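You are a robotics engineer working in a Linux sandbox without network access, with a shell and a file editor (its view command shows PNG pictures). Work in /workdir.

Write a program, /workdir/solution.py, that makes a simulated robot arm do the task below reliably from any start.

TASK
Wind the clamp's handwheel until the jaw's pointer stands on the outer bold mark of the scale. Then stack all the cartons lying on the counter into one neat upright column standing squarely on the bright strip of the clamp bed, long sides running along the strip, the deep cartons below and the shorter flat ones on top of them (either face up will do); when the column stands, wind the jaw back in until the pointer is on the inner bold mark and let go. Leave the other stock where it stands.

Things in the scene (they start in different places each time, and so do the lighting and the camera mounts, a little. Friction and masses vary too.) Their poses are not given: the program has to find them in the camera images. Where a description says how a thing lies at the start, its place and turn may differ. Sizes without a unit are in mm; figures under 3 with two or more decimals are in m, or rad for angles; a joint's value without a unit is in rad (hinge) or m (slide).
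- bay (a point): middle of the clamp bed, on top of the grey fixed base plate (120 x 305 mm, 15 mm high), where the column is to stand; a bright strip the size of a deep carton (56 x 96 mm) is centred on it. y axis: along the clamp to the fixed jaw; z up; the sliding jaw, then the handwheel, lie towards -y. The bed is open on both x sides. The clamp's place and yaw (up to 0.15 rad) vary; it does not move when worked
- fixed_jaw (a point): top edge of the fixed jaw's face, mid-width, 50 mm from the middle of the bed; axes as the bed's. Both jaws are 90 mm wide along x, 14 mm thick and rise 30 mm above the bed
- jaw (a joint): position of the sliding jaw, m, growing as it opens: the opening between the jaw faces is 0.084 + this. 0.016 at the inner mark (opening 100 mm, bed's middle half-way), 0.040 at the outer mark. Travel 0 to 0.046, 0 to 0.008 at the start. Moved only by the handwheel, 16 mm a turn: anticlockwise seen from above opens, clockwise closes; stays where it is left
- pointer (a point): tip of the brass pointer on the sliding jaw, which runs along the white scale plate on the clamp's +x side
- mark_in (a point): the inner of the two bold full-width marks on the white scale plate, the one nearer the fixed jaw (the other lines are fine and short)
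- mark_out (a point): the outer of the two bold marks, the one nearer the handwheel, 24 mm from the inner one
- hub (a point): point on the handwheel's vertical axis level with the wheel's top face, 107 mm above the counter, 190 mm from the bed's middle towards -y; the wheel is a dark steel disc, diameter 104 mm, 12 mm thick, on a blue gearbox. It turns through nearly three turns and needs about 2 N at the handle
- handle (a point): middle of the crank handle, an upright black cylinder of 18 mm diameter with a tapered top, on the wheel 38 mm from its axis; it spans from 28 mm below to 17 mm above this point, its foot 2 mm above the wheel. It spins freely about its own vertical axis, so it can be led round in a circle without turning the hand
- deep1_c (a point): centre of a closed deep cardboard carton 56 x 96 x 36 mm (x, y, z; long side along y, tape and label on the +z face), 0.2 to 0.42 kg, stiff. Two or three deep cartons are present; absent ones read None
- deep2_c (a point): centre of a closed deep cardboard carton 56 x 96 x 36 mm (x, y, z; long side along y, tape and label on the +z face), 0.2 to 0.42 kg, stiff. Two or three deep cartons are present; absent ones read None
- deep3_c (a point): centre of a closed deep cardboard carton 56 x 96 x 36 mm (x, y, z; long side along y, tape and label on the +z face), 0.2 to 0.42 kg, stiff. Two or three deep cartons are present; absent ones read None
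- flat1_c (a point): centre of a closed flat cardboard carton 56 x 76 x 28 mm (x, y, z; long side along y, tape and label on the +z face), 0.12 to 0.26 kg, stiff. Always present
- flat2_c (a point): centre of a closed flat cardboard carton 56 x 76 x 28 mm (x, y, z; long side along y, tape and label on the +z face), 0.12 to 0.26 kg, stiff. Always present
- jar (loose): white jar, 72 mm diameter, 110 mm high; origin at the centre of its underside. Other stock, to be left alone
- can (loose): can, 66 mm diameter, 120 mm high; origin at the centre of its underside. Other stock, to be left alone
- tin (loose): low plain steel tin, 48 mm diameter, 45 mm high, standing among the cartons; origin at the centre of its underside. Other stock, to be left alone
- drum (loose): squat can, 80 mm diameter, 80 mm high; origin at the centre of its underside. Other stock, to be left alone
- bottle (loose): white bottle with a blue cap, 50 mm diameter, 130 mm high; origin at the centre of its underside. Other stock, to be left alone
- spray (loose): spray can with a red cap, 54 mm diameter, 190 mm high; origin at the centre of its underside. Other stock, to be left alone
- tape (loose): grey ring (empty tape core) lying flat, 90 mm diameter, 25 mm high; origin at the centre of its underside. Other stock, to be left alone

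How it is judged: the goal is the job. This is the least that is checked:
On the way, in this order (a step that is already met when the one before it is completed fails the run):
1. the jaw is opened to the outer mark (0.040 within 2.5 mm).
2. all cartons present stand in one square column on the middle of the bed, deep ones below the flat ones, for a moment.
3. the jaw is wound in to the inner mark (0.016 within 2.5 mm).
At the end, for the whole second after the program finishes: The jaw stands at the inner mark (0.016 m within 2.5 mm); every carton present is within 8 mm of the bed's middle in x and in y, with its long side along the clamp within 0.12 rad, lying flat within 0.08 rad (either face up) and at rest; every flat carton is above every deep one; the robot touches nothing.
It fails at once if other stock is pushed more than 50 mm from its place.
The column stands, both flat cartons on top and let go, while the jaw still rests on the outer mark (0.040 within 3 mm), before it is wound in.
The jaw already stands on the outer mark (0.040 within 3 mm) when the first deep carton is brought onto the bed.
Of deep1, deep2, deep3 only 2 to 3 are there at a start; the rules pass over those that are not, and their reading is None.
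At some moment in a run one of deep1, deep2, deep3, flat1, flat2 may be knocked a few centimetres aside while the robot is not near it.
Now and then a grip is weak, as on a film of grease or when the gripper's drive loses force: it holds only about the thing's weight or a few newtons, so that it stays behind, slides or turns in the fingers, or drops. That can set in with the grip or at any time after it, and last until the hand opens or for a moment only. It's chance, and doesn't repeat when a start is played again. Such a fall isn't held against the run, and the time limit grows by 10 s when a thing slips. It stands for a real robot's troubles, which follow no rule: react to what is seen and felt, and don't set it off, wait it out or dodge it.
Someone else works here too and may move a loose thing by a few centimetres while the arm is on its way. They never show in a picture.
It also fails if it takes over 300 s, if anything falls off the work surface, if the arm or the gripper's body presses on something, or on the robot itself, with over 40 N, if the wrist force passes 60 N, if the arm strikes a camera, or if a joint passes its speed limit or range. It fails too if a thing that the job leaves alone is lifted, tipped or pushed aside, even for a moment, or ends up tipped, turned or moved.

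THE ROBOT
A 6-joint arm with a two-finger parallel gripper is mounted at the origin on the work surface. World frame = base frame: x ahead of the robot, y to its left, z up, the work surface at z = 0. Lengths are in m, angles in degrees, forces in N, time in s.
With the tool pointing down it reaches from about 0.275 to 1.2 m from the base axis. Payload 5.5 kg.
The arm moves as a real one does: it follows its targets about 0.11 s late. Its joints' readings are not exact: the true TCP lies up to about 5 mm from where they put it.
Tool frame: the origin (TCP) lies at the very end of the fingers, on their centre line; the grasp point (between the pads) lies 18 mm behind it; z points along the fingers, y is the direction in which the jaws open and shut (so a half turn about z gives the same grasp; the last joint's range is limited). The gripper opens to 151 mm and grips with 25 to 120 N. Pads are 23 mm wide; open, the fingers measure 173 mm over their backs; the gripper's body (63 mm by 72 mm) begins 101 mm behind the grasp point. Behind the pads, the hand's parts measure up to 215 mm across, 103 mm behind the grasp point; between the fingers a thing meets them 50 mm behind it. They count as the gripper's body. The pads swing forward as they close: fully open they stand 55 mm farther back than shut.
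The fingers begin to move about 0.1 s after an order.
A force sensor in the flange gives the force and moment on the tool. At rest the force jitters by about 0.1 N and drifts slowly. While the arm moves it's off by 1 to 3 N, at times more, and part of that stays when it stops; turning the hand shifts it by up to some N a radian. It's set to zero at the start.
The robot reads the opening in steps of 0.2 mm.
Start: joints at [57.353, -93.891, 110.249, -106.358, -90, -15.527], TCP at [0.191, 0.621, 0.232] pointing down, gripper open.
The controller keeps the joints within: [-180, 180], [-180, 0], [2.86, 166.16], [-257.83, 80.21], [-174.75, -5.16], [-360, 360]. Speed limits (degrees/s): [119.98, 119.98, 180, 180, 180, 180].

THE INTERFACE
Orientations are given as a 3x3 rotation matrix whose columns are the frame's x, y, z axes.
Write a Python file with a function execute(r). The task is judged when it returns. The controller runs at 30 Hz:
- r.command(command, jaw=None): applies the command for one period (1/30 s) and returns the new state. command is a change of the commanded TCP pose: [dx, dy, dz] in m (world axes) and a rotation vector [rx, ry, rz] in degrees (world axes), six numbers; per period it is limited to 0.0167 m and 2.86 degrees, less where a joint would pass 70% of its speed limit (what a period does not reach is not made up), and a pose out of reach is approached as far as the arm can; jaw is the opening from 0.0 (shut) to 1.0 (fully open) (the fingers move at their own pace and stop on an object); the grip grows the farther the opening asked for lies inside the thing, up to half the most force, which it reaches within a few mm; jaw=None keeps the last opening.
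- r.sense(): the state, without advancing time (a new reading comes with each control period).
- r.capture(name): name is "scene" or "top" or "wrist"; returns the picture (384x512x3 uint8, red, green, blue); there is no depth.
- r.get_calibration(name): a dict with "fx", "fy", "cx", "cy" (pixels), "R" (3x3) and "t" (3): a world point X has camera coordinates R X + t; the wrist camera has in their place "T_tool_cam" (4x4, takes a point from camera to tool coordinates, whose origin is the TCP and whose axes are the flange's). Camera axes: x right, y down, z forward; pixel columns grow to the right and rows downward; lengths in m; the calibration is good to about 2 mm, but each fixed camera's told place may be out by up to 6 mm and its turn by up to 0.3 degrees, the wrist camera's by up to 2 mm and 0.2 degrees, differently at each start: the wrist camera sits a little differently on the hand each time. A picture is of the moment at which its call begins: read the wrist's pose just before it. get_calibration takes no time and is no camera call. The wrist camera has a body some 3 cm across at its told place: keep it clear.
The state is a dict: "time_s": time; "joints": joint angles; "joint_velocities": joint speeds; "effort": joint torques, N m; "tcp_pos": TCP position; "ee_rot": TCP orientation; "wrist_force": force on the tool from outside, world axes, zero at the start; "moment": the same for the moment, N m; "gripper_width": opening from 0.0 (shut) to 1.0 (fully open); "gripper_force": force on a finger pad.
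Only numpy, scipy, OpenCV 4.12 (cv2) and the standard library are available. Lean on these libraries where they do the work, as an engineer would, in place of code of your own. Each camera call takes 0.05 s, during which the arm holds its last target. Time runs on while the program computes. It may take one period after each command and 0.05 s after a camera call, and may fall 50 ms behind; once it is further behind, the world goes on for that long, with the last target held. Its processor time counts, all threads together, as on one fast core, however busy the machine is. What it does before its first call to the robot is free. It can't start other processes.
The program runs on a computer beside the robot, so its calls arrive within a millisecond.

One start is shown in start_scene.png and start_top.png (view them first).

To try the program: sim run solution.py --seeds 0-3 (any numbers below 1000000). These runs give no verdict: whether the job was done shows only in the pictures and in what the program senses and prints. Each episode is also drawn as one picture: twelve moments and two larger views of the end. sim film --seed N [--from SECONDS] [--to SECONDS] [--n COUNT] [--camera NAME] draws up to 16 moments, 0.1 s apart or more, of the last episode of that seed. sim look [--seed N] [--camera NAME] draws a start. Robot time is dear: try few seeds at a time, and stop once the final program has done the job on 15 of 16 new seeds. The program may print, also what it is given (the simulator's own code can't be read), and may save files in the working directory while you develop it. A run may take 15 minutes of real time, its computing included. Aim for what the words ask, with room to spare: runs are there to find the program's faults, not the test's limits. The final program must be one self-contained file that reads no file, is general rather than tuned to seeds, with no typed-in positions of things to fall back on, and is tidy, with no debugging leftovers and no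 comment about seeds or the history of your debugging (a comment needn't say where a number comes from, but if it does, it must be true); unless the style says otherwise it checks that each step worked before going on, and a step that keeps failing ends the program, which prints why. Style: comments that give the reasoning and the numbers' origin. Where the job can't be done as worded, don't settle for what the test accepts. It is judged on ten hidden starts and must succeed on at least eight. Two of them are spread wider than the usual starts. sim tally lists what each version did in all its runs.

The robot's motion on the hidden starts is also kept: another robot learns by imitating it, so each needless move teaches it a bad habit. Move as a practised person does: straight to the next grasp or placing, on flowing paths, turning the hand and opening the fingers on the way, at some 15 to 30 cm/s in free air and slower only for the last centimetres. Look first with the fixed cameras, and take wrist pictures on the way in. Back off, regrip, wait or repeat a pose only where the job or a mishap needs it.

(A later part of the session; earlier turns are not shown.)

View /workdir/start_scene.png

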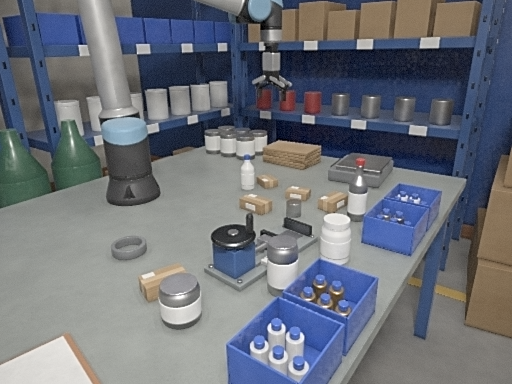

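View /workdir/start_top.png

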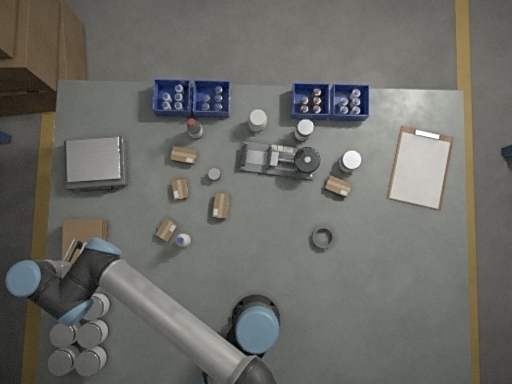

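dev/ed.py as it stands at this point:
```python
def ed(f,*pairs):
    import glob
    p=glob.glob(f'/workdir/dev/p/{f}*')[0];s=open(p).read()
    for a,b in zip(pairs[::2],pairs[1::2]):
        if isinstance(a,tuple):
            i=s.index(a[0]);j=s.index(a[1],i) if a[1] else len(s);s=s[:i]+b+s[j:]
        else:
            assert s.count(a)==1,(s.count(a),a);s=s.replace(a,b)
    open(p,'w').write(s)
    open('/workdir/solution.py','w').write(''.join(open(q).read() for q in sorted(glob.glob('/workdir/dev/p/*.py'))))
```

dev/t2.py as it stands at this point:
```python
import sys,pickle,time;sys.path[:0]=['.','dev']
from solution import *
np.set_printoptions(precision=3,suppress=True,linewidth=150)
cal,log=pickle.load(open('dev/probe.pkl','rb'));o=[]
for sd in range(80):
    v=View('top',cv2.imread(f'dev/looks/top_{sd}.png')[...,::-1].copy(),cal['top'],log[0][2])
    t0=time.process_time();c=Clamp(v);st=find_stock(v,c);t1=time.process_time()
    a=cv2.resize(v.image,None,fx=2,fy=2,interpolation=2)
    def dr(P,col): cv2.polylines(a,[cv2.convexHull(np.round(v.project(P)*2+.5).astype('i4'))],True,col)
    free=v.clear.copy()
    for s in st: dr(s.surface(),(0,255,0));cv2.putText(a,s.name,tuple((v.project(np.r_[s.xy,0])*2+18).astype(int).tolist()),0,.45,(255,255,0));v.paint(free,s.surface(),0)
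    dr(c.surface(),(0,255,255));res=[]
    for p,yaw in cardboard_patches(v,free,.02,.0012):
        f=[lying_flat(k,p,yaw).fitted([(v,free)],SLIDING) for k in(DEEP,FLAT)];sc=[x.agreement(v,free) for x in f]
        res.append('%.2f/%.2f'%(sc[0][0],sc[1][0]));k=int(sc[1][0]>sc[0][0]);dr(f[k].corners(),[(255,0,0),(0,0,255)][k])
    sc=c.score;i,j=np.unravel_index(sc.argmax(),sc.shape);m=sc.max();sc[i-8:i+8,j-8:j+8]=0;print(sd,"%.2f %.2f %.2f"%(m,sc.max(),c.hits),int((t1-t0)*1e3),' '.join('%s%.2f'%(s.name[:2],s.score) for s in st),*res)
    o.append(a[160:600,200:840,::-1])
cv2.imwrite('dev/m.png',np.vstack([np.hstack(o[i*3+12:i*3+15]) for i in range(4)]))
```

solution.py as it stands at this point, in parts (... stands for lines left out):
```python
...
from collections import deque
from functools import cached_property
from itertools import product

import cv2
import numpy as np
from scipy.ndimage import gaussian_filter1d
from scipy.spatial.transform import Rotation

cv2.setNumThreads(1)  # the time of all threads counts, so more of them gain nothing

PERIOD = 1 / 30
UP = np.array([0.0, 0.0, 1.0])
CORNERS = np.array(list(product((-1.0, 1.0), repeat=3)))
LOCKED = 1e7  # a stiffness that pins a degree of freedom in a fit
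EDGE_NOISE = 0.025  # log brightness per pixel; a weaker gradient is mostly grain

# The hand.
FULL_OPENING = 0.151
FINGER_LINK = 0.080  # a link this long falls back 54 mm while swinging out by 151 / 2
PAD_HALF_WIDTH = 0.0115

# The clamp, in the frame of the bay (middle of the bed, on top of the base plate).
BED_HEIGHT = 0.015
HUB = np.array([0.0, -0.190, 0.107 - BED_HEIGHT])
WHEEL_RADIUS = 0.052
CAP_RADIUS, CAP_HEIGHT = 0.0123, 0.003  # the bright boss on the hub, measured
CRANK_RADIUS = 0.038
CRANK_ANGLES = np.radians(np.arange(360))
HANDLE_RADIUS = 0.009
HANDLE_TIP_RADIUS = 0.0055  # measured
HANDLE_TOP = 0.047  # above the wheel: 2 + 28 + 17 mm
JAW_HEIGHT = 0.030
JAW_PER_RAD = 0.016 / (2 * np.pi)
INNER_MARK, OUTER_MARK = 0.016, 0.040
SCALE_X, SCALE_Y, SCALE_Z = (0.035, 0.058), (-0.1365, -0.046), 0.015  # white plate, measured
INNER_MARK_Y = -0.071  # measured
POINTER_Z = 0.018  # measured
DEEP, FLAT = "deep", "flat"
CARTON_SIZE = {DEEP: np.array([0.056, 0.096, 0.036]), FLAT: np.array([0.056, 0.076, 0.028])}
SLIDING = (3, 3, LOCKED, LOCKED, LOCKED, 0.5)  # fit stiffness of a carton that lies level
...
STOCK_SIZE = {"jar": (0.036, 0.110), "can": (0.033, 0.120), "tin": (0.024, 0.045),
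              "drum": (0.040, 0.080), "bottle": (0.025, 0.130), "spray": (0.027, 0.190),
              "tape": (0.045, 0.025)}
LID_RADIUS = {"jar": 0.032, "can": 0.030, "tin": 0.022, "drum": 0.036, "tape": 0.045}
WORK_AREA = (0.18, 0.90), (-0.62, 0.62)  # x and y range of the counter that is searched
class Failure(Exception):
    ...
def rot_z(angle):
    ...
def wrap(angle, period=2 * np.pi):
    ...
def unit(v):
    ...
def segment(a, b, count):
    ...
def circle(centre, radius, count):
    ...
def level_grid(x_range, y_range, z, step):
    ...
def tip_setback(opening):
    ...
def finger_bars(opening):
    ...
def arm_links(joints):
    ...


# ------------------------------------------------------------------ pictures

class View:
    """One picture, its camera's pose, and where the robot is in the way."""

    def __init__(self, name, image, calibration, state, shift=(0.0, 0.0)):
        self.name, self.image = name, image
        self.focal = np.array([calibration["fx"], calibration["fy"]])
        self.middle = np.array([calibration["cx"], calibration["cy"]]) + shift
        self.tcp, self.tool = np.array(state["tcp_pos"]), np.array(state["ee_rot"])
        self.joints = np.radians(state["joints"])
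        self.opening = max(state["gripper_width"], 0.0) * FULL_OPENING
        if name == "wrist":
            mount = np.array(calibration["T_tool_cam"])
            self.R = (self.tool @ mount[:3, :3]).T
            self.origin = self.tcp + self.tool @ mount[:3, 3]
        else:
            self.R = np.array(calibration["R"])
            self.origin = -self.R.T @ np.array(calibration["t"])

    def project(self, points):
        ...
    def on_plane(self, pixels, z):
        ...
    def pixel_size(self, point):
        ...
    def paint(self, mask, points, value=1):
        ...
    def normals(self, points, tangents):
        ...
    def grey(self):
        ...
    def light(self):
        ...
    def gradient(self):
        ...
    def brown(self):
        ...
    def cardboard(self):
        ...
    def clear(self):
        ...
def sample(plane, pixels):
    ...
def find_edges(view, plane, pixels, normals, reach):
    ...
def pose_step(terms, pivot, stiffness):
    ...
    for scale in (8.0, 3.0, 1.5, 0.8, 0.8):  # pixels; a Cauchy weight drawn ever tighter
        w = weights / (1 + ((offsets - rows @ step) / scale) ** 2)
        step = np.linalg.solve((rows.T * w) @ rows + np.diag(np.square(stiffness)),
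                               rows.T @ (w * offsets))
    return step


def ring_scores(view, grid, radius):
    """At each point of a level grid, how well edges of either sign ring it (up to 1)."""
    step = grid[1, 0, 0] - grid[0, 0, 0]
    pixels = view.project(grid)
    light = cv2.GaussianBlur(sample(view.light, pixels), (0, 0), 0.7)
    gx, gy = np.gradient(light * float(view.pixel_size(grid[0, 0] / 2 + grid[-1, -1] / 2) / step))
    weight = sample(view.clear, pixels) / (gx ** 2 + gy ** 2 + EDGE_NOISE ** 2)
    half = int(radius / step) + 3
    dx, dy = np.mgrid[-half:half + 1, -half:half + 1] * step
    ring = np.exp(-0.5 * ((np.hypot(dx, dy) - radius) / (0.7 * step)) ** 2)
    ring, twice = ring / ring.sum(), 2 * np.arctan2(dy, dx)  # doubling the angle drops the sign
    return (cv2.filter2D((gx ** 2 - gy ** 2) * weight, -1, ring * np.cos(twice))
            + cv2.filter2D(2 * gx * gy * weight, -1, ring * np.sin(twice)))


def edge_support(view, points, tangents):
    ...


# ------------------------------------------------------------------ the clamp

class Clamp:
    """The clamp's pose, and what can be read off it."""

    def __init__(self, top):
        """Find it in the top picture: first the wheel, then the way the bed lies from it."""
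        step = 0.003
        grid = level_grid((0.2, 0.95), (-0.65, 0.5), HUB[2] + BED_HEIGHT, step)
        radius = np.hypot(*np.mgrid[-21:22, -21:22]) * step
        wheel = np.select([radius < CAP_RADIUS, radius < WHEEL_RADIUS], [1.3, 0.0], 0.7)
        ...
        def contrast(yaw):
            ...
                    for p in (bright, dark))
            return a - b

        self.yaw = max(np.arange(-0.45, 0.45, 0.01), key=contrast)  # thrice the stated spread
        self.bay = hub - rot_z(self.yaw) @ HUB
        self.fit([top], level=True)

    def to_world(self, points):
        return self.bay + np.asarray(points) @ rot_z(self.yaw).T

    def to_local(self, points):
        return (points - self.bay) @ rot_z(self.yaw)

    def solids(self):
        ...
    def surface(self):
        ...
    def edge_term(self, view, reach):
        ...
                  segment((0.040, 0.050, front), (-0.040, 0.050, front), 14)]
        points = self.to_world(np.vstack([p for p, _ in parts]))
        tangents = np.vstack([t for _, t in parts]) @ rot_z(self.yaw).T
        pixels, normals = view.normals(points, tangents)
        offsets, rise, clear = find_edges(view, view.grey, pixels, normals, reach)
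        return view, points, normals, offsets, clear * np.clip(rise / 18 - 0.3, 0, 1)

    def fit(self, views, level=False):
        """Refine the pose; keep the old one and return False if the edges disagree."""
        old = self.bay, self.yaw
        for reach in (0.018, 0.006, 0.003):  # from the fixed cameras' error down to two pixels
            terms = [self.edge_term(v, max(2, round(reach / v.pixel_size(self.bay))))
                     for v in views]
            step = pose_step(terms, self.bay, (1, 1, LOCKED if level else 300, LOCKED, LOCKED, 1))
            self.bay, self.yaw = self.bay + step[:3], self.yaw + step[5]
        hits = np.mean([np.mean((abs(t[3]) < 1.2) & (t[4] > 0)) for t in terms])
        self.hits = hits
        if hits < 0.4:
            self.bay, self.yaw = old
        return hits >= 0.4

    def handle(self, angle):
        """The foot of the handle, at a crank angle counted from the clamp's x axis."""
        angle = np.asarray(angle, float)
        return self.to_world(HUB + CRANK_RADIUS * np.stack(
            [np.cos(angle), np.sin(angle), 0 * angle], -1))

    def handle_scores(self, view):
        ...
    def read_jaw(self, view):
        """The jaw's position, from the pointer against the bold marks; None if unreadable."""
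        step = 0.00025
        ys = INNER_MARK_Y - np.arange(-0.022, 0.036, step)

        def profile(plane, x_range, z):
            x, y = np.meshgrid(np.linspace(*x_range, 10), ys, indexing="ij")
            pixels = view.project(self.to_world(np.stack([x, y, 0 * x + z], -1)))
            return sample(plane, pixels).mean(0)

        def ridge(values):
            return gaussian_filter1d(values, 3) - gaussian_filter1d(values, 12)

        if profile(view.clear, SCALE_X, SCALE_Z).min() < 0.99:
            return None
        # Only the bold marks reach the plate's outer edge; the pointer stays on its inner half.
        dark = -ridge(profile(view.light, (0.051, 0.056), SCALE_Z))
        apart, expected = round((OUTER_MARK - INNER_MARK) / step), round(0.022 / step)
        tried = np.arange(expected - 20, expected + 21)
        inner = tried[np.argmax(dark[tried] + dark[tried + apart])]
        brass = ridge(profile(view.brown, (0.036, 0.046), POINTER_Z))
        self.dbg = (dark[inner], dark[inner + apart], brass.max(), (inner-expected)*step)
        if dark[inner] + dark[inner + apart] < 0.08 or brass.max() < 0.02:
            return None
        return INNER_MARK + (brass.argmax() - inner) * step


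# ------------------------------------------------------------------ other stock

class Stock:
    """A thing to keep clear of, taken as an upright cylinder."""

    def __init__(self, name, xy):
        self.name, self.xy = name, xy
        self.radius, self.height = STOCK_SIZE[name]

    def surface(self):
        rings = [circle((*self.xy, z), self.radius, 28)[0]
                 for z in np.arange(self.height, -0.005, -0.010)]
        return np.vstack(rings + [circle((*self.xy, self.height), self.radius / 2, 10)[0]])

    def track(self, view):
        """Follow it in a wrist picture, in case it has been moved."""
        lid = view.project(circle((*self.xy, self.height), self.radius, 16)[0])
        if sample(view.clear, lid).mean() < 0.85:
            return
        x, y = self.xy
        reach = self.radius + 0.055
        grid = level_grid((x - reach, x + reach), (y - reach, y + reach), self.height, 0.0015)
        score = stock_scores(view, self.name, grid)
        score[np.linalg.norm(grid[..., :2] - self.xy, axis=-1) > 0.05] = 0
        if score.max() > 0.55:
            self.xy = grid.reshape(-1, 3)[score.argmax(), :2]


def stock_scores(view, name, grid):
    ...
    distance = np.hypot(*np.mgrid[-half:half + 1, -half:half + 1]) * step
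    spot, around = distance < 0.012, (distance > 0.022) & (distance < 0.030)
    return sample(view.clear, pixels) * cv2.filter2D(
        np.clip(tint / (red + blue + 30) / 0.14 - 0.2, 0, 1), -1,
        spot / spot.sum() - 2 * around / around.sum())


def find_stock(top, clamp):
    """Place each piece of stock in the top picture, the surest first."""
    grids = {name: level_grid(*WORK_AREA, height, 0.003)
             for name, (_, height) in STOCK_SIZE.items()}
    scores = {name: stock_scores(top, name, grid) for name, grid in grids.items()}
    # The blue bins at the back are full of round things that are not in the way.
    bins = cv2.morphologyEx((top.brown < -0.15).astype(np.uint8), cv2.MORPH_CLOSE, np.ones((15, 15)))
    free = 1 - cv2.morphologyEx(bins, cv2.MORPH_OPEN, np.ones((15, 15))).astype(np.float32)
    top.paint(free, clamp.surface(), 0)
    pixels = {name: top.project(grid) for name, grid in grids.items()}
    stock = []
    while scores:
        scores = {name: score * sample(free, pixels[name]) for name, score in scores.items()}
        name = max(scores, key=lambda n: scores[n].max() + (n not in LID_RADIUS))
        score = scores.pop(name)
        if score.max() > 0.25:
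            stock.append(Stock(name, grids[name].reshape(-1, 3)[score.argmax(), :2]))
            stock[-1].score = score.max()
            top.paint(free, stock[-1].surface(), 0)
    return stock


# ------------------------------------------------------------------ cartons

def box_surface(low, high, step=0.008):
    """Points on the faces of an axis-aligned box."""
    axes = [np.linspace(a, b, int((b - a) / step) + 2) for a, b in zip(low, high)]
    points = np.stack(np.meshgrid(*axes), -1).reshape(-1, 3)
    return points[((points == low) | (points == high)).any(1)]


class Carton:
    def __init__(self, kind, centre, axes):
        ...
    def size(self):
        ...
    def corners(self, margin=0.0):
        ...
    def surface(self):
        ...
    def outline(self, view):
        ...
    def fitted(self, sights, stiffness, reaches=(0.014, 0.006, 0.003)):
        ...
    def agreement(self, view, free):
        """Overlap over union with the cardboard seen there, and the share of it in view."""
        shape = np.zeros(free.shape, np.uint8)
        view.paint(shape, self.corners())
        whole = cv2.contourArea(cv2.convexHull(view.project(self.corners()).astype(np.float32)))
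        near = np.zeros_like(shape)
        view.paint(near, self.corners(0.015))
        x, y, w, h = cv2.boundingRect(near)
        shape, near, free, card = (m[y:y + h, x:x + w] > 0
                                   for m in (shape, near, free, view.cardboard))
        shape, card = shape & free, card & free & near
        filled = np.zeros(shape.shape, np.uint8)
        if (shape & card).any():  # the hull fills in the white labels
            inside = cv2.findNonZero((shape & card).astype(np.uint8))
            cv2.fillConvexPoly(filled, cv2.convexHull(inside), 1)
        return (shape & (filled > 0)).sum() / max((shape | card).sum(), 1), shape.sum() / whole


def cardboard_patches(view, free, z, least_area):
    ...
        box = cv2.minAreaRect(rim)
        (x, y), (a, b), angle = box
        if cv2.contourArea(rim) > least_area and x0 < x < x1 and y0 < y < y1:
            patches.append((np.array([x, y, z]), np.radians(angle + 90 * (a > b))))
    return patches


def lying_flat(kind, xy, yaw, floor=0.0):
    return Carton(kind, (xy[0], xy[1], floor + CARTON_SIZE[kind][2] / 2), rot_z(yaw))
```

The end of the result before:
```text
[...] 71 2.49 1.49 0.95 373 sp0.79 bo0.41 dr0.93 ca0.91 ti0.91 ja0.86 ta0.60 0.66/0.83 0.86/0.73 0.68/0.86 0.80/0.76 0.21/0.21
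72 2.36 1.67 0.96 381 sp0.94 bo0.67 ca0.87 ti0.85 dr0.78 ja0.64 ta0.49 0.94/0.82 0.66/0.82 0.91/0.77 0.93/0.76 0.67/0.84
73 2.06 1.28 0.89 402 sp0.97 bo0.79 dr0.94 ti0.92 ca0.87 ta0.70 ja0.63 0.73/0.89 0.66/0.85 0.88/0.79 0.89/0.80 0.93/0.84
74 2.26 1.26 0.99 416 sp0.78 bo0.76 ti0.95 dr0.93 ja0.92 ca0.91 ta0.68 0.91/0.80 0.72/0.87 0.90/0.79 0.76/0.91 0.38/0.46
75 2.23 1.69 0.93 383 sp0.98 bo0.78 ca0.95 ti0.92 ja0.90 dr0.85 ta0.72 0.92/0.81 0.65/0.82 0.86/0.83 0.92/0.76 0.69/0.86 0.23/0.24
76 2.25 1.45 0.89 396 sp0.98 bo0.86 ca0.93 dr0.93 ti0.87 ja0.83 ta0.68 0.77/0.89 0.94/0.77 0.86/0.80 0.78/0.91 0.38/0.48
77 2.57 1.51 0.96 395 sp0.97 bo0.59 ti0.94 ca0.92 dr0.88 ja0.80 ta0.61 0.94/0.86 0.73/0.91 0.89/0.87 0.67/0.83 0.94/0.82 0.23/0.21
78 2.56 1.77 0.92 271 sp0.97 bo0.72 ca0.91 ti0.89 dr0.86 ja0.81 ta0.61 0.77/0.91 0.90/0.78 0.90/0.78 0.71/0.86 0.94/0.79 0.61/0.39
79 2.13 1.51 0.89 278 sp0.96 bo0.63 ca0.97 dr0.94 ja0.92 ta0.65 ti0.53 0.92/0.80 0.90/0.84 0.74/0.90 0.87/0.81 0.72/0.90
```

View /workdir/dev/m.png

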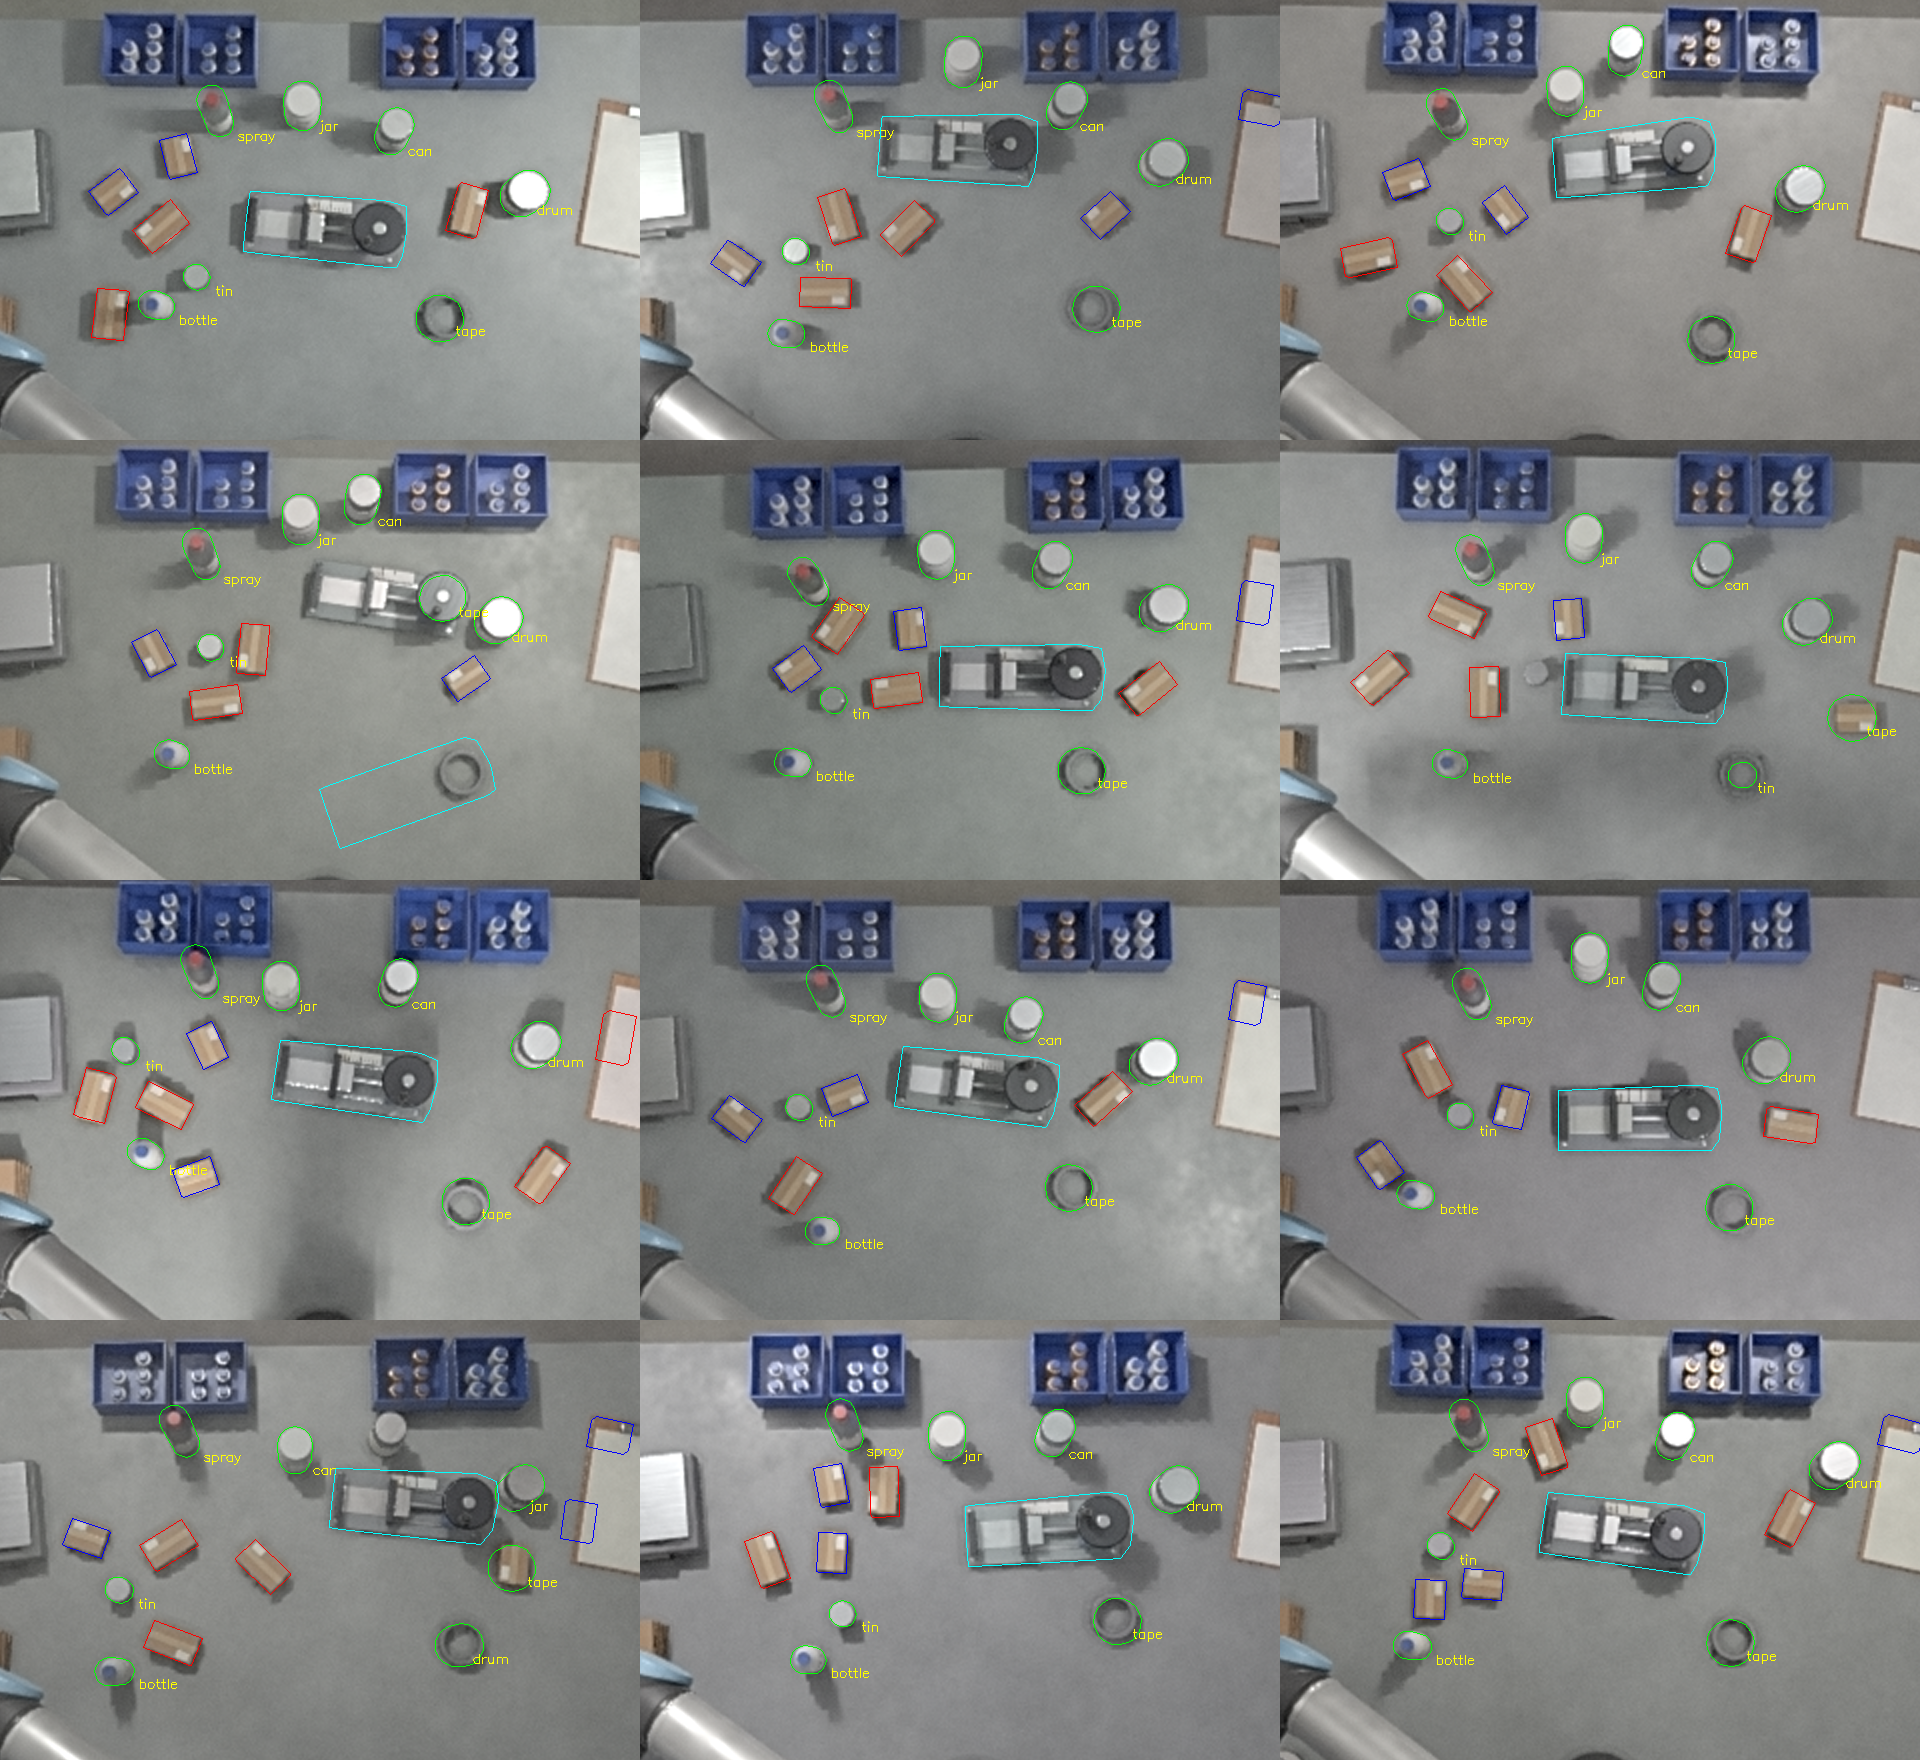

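```bash
cd /workdir/dev; python3 - <<'E'
from ed import ed
ed('10',"from scipy.spatial.t","from scipy.optimize import linear_sum_assignment\nfrom scipy.spatial import ConvexHull\nfrom scipy.spatial.t")
ed('20',"def ring_scores",'''def peaks(score, count, apart):
    """Indices of the highest points of a score map, at least `apart` cells from each other."""
    score = score.copy()
    for _ in range(count):
        i, j = np.unravel_index(score.argmax(), score.shape)
        yield i, j
        score[max(i - apart, 0):i + apart, max(j - apart, 0):j + apart] = -np.inf


def ring_scores''')
ed('30',("    def __init__","    def to_world"),'''    def __init__(self, bay, yaw):
        self.bay, self.yaw = bay, yaw

''',("    def fit(self","    def handle("),'''    def fitted(self, views, level=False, reaches=(0.018, 0.006, 0.003)):
        """A copy laid on the pictures' edges, and the share of its visible edges found there.

        The search narrows from the fixed cameras' error down to two pixels.
        """
        clamp = self
        for reach in reaches:
            terms = [clamp.edge_term(v, max(2, round(reach / v.pixel_size(self.bay))))
                     for v in views]
            step = pose_step(terms, clamp.bay,
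                             (300, 300, LOCKED if level else 300, LOCKED, LOCKED, 20))
            clamp = Clamp(clamp.bay + step[:3], clamp.yaw + step[5])
        found = sum(((abs(offsets) < 1.2) & (weights > 0)).sum() for *_, offsets, weights in terms)
        visible = sum(sample(view.clear, view.project(points)).sum() for view, points, *_ in terms)
        return clamp, found / max(visible, 40)  # a glimpse of a few points proves nothing

''',"        self.dbg = (dark[inner], dark[inner + apart], brass.max(), (inner-expected)*step)\n","",
"brass.max() < 0.02","brass.max() < 0.01",
"(brass.argmax() - inner) * step\n",'''(brass.argmax() - inner) * step


def find_clamp(top):
    """Look for the wheel in the top picture, then for the bed beside it."""
    step = 0.003
    grid = level_grid(*WORK_AREA, HUB[2] + BED_HEIGHT, step)
    radius = np.hypot(*np.mgrid[-21:22, -21:22]) * step
    wheel = np.select([radius < CAP_RADIUS, radius < WHEEL_RADIUS], [1.3, 0.0], 0.7)
    match = cv2.matchTemplate(sample(top.light, top.project(grid)),
                              wheel.astype(np.float32), cv2.TM_CCOEFF_NORMED)
    # Glare can turn the wheel as grey as the counter; its two circles show even then.
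    score = (np.pad(match, 21) + ring_scores(top, grid, WHEEL_RADIUS)
             + ring_scores(top, grid, CAP_RADIUS))
    bright = np.vstack([level_grid((-0.025, 0.026), (-0.025, 0.04), 0, 0.005).reshape(-1, 3),
                        level_grid(SCALE_X, SCALE_Y, SCALE_Z, 0.006).reshape(-1, 3)])
    dark = segment((-0.044, 0.057, JAW_HEIGHT), (0.044, 0.057, JAW_HEIGHT), 30)[0]

    def contrast(clamp):  # strip and scale against the fixed jaw
        a, b = (sample(top.light, top.project(clamp.to_world(p))).mean() for p in (bright, dark))
        return a - b

    for cell in peaks(score, 8, 8):
        yaws = np.arange(-0.45, 0.45, 0.015)  # three times the stated spread
        guess = max((Clamp(grid[cell] - rot_z(yaw) @ HUB, yaw) for yaw in yaws), key=contrast)
        clamp, found = guess.fitted([top], level=True)
        if found > 0.7:
            return clamp
    raise Failure("the clamp is not to be seen in the top picture")
''')
ed('40',("def find_stock","\n\n# ------------------------------------------------------------------ cartons"),'''def find_stock(top, scene, known):
    """Place each piece of stock; `known` lists the point sets of things already found."""
    # The blue bins at the back are full of round things that are not in the way.
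    block = np.ones((15, 15))
    bins = cv2.morphologyEx((top.brown < -0.12).astype(np.uint8), cv2.MORPH_CLOSE, block)
    free = 1 - cv2.erode(cv2.morphologyEx(bins, cv2.MORPH_OPEN, block), np.ones((7, 7)))
    free = free.astype(np.float32)
    for points in known:
        top.paint(free, points, 0)
    stock, guesses = [], []
    for name in sorted(STOCK_SIZE, key=lambda name: name in LID_RADIUS):
        grid = level_grid(*WORK_AREA, STOCK_SIZE[name][1], 0.003)
        score = stock_scores(top, name, grid)
        if name not in LID_RADIUS:  # a coloured cap leaves no doubt
            if name == "bottle":
                score *= sample(free, top.project(grid))
            stock.append(Stock(name, grid.reshape(-1, 3)[score.argmax(), :2]))
            top.paint(free, stock[-1].surface(), 0)
            continue
        score *= sample(free, top.project(grid))
        for cell in peaks(score, 7, 10):
            thing = Stock(name, grid[cell][:2])
            guesses.append((score[cell] + thing.side_score(scene), thing))
    # The grey lids are much alike, so share the places out among them for the best total.
    names, sites, table = list(LID_RADIUS), [], {}
    worth = np.zeros((len(names), len(guesses)))
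    for score, thing in sorted(guesses, key=lambda guess: -guess[0]):
        sites.append(thing.xy)
        site = np.argmax(np.linalg.norm(np.array(sites) - thing.xy, axis=1) < 0.05)
        cell = names.index(thing.name), site
        if cell not in table:
            table[cell], worth[cell] = thing, score
    return stock + [table[cell] for cell in zip(*linear_sum_assignment(-worth)) if cell in table]
''',"    def track(",'''    def side_score(self, view):
        """How well its top and its two sides fit a picture taken from the side."""
        foot = np.append(self.xy, 0.0)
        sideways = self.radius * unit(np.cross(UP, view.origin - foot))
        parts = [circle(foot + self.height * UP, LID_RADIUS[self.name], 24)]
        parts += [segment(edge + 0.2 * self.height * UP, edge + 0.8 * self.height * UP, 8)
                  for edge in (foot + sideways, foot - sideways)]
        points, tangents = (np.vstack(x) for x in zip(*parts))
        slack = level_grid((-0.008, 0.009), (-0.008, 0.009), 0.0, 0.002).reshape(-1, 1, 3)
        return edge_support(view, points + slack, tangents).mean(1).max()

    def track(''',
"        view.paint(shape, self.corners())\n","        view.paint(shape, self.corners(-0.3 * view.pixel_size(self.centre)))  # paint spreads\n",
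"def lying_flat",'''def find_cartons(top):
    """The cartons as they lie at the start: two flat ones and two or three deep ones."""
    found = []
    for spot, yaw in cardboard_patches(top, top.clear, 0.02, 0.0015):
        fits = [lying_flat(kind, spot, yaw).fitted([(top, top.clear)], SLIDING)
                for kind in (DEEP, FLAT)]
        (deep, seen), (flat, _) = (fit.agreement(top, top.clear) for fit in fits)
        if max(deep, flat) > 0.72 and seen > 0.7:
            found.append((deep - flat, fits))
    if len(found) not in (4, 5):
        raise Failure(f"{len(found)} cartons are in sight where there should be four or five")
    found.sort(key=lambda entry: entry[0])
    return [fits[rank < 2] for rank, (_, fits) in enumerate(found)]


def lying_flat''')
E
cat > p/50_arm.py <<'E'


# ------------------------------------------------------------------ the arm

def tool_axes(pose):
    """A pose is (x, y, z, tilt about x, tilt about y, yaw); untilted, the hand points down."""
    return (Rotation.from_rotvec((pose[3], pose[4], 0)).as_matrix()
            @ rot_z(pose[5]) @ np.diag([1.0, -1.0, -1.0]))


def tool_pose(tcp, axes, near_yaw):
    """The pose for a TCP and tool axes, its yaw within half a turn of `near_yaw`."""
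    tilt = unit(np.cross(-UP, axes[:, 2])) * np.arccos(np.clip(-axes[2, 2], -1, 1))
    x = Rotation.from_rotvec(-tilt).apply(axes[:, 0])
    return np.r_[tcp, tilt[:2], near_yaw + wrap(np.arctan2(x[1], x[0]) - near_yaw)]


def hand_clearance(pose, opening, points):
    """The least gap between the points and the hand, all along its way in to a pose."""
    x, y, z = ((points - pose[:3]) @ tool_axes(pose)).T
    body = ((0.0, -0.150), (0.0, -0.400), 0.036, 0.032)
    gaps = [np.hypot(np.hypot(x - 0.083, y - 0.019), np.maximum(z + 0.224, 0)) - 0.025]  # camera
    for (end_y, end_z), _, radius, thick in finger_bars(opening) + [body]:
        # Each bar's lower end is its widest part, and sweeps the space behind it.
        beside = np.hypot(np.maximum(abs(y) - end_y, 0) if end_z < -0.06 else abs(y) - end_y,
                          np.maximum(z - end_z, 0)) - radius
        gaps.append(np.hypot(np.maximum(abs(x) - thick, 0), np.maximum(beside, 0)))
    return np.min(gaps, initial=1.0)


class Arm:
    """Follows a list of waypoints, one control period per tick.

    A point runs along the waypoints at their speeds and the arm is sent its
    moving average, which rounds every corner, start and stop. So the rest of a
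    path can be changed at any time without a jolt.
    """

    def __init__(self, robot):
        self.robot, self.state = robot, robot.sense()
        self.sent = tool_pose(self.tcp, self.axes, 0.0)
        self.window = np.hanning(15)[1:-1] / np.hanning(15).sum()  # 0.43 s
        self.recent = deque([self.sent] * len(self.window), len(self.window))
        self.waypoints = deque()
        self.opening = FULL_OPENING

    @property
    def tcp(self):
        return np.array(self.state["tcp_pos"])

    @property
    def axes(self):
        return np.array(self.state["ee_rot"])

    @property
    def force(self):
        return np.array(self.state["wrist_force"])

    @property
    def width(self):
        return self.state["gripper_width"] * FULL_OPENING

    @property
    def lead(self):
        """The running point, which is some 0.2 s ahead of the pose sent."""
        return self.recent[-1]

    @property
    def busy(self):
        return bool(self.waypoints) or abs(self.lead - self.sent).max() > 2e-4

    def send(self, pose):
        turn = Rotation.from_matrix(tool_axes(pose) @ tool_axes(self.sent).T).as_rotvec(True)
        move = np.r_[pose[:3] - self.sent[:3], turn]
        # The controller drops what exceeds 16.7 mm or 2.86 degrees, so never ask for that.
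        share = 1 / max(1.0, np.linalg.norm(move[:3]) / 0.014, np.linalg.norm(turn) / 2.7)
        self.state = self.robot.command(list(move * share), self.opening / FULL_OPENING)
        self.sent = self.sent + share * (pose - self.sent)

    def tick(self):
        point, time = self.lead, PERIOD
        while self.waypoints and time > 0:
            goal, speed = self.waypoints[0]
            needed = max(np.linalg.norm((goal - point)[:3]) / speed,
                         np.linalg.norm((goal - point)[3:]) / TURN_RATE, 1e-9)
            point = point + (goal - point) * min(time / needed, 1)
            if needed <= time:
                self.waypoints.popleft()
            time -= needed
        self.recent.append(point)
        self.send(self.window @ np.array(self.recent))

    def run(self, until=lambda: False):
        """Follow the path; True if `until` came true before its end."""
        while self.busy:
            if until():
                return True
            self.tick()
        return False

    def follow(self, waypoints):
        self.waypoints = deque(waypoints)

    def shift(self, change):
        """Move the rest of the path."""
        self.recent[-1] = self.lead + change
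        self.follow([(pose + change, speed) for pose, speed in self.waypoints])

    def hold(self, pose):
        """Drop the path and go to a pose directly."""
        self.waypoints.clear()
        self.recent.extend([pose] * len(self.window))
        self.send(pose)

    def halt(self):
        """Stop where the arm is, not 0.11 s further on where its target has got to."""
        self.hold(tool_pose(self.tcp, self.axes, self.sent[5]))

    def grip(self, size):
        """Close on a thing; True if the fingers stop at its size and press on it."""
        self.opening = size - SQUEEZE
        firm = 0
        for _ in range(30):
            self.tick()
            firm = firm + 1 if self.state["gripper_force"] > 15 else 0
            if firm == 2 or self.empty():
                break
        return abs(self.width - size) < 0.004

    def empty(self):
        """The fingers have reached the opening asked for, so nothing is between them."""
        return self.width < self.opening + 0.0025

    def release(self, opening):
        """Open, and wait only until the pads have left the thing."""
        free = min(self.width + 0.006, opening - 0.001)
        self.opening = opening
        for _ in range(30):
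            if self.width > free:
                return
            self.tick()
        raise Failure("the fingers do not open")

    def arch(self, goal, obstacles, hang, rise):
        """Waypoints over the obstacles to `goal`, straight as seen from above.

        `hang` is how far the load reaches below the TCP, `rise` how far to go
        straight up first. The heights are those of a string drawn taut over
        whatever the hand would pass near, and then bowed upwards a little.
        """
        start = self.lead
        share = (1 - np.cos(np.linspace(0, np.pi, 25))) / 2
        poses = start + np.outer(share, goal - start)
        length = np.linalg.norm((goal - start)[:2])
        floor = np.zeros(len(share))
        floor[[0, -1]] = start[2] + rise, goal[2]
        if length > 0.02 or abs(goal - start)[3:].max() > 0.2:
            # The open hand is 75 mm to a side; 30 mm more allows for stock that gets moved.
            reach = 0.105 + 0.15 * np.linalg.norm(poses[:, 3:5], axis=1, keepdims=True)
            near = cdist(poses[:, :2], obstacles[:, :2]) < reach
            floor = np.maximum(floor, (near * obstacles[:, 2]).max(1) + hang + 0.02)
        outline = np.vstack([np.c_[share, floor], [(0, -1), (1, -1)]])
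        taut = np.sort(ConvexHull(outline).vertices)[:-2]
        poses[:, 2] = (np.interp(share, share[taut], floor[taut])
                       + min(0.03, 0.12 * length) * 2 * np.sqrt(share * (1 - share)))
        return [(pose, CRUISE) for pose in poses] + [(goal, DESCENT)]
E
python3 - <<'E'
from ed import ed
ed('10',"from scipy.spatial.t","from scipy.spatial.distance import cdist\nfrom scipy.spatial.t",
"PAD_HALF_WIDTH = 0.0115\n",'''PAD_HALF_WIDTH = 0.0115
SQUEEZE = 0.008  # asked for inside a thing: full grip, and the fingers run on if it is lost

# Speeds, m/s and rad/s.
CRUISE, DESCENT, APPROACH, TOUCH = 0.27, 0.18, 0.10, 0.025
TURN_RATE = 1.15  # with the base turning too, this keeps the last joint under 70% of its limit
CRANK_RATE, CRANK_ACCELERATION = 2.6, 6.0
''')
E
cd ..; cat > dev/t2.py <<'E'
import sys,pickle,time;sys.path[:0]=['.','dev']
from solution import *
np.set_printoptions(precision=2,suppress=True,linewidth=150)
cal,log=pickle.load(open('dev/probe.pkl','rb'));P={}
class No:  # no registered side picture for the look images
    pass
Stock.side_score=lambda s,v:0
for sd in range(80):
    v=View('top',cv2.imread(f'dev/looks/top_{sd}.png')[...,::-1].copy(),cal['top'],log[0][2])
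    try:
        c=find_clamp(v);cs=find_cartons(v);st=find_stock(v,None,[c.surface()]+[x.corners() for x in cs])
    except Failure as e: print(sd,e);continue
    for s in st:P.setdefault(s.name,[]).append([*s.xy,sd])
    P.setdefault('clamp',[]).append([*c.bay[:2],sd])
    for x in cs:P.setdefault('carton',[]).append([*x.centre[:2],sd])
for k,v in P.items():
    v=np.array(v);d=np.linalg.norm(v[:,:2]-np.median(v[:,:2],0),axis=1);print(k,len(v),v.min(0)[:2],v.max(0)[:2],v[d>.2,2] if k!='carton' else '')
cal,log,tr=pickle.load(open('dev/f1.pkl','rb'))
for p,s in tr[:8]+tr[55:66]+tr[-10:]:print('%.3f'%s['time_s'],(p[1]*1000).round(2),(s['tcp_pos'][1]*1000).round(2),s['wrist_force'])
E
python3 dev/t2.py
```

```text
bottle 80 [0.23 0.19] [0.5  0.45] []
spray 80 [0.68 0.2 ] [0.78 0.37] []
jar 80 [ 0.32 -0.29] [0.87 0.09] [43. 45. 51. 60.]
can 80 [ 0.69 -0.23] [0.89 0.02] [41.]
tin 80 [ 0.29 -0.28] [0.7  0.42] [10. 17. 37. 76.]
drum 80 [ 0.29 -0.51] [ 0.74 -0.26] [72.]
tape 80 [ 0.23 -0.46] [0.8  0.07] [17. 37. 43. 45. 51. 72.]
clamp 80 [ 0.43 -0.16] [0.68 0.11] []
carton 363 [ 0.33 -0.51] [0.73 0.49] 
0.133 621.02 621.21 [-0.09 -0.03 -0.02]
0.167 620.44 621.18 [-0.13  0.1  -0.02]
0.200 619.48 621.04 [-0.18  0.19  0.4 ]
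0.233 618.14 620.7 [-0.24  0.68 -0.18]
0.267 616.44 620.06 [-0.51  0.89 -0.1 ]
0.300 614.38 619.08 [-0.58  0.88 -0.69]
0.333 611.96 617.76 [-0.69  0.57  0.05]
0.367 609.2 616.07 [-0.65  0.9  -0.86]
2.117 196.7 231.9 [-1.05 -0.39  0.55]
2.150 184.95 220.6 [-0.67 -0.12  0.53]
2.183 173.18 209.09 [ 0.16 -0.58 -0.89]
2.217 161.4 197.47 [ 0.43 -0.74  0.33]
2.250 149.61 185.77 [ 1.2  -0.49  0.34]
2.333 137.82 160.04 [ 3.3  -4.64 -0.42]
2.367 126.04 153.32 [-0.11  2.38  0.04]
2.400 114.27 145.5 [-0.99  1.15  1.54]
2.433 102.52 136.12 [-0.48  0.26  1.47]
2.467 90.79 125.69 [-0.38  0.06  0.09]
2.500 79.1 114.62 [-0.07 -1.5  -0.42]
4.517 -321.8 -318.41 [ 0.17 -2.14 -0.61]
4.550 -322.0 -319.75 [ 0.44 -2.14 -0.18]
4.633 -322.0 -321.56 [ 0.15 -1.94 -0.35]
4.667 -322.0 -321.81 [ 0.34 -1.87 -0.34]
4.700 -322.0 -321.92 [ 0.16 -1.68 -0.06]
4.733 -322.0 -321.98 [ 0.01 -1.76 -0.31]
4.767 -322.0 -321.99 [ 0.06 -1.72 -0.32]
4.800 -322.0 -322.01 [ 0.02 -1.81 -0.45]
4.833 -322.0 -322.01 [ 0.06 -1.66 -0.46]
4.867 -322.0 -322.01 [-0.05 -1.57 -0.26]
```

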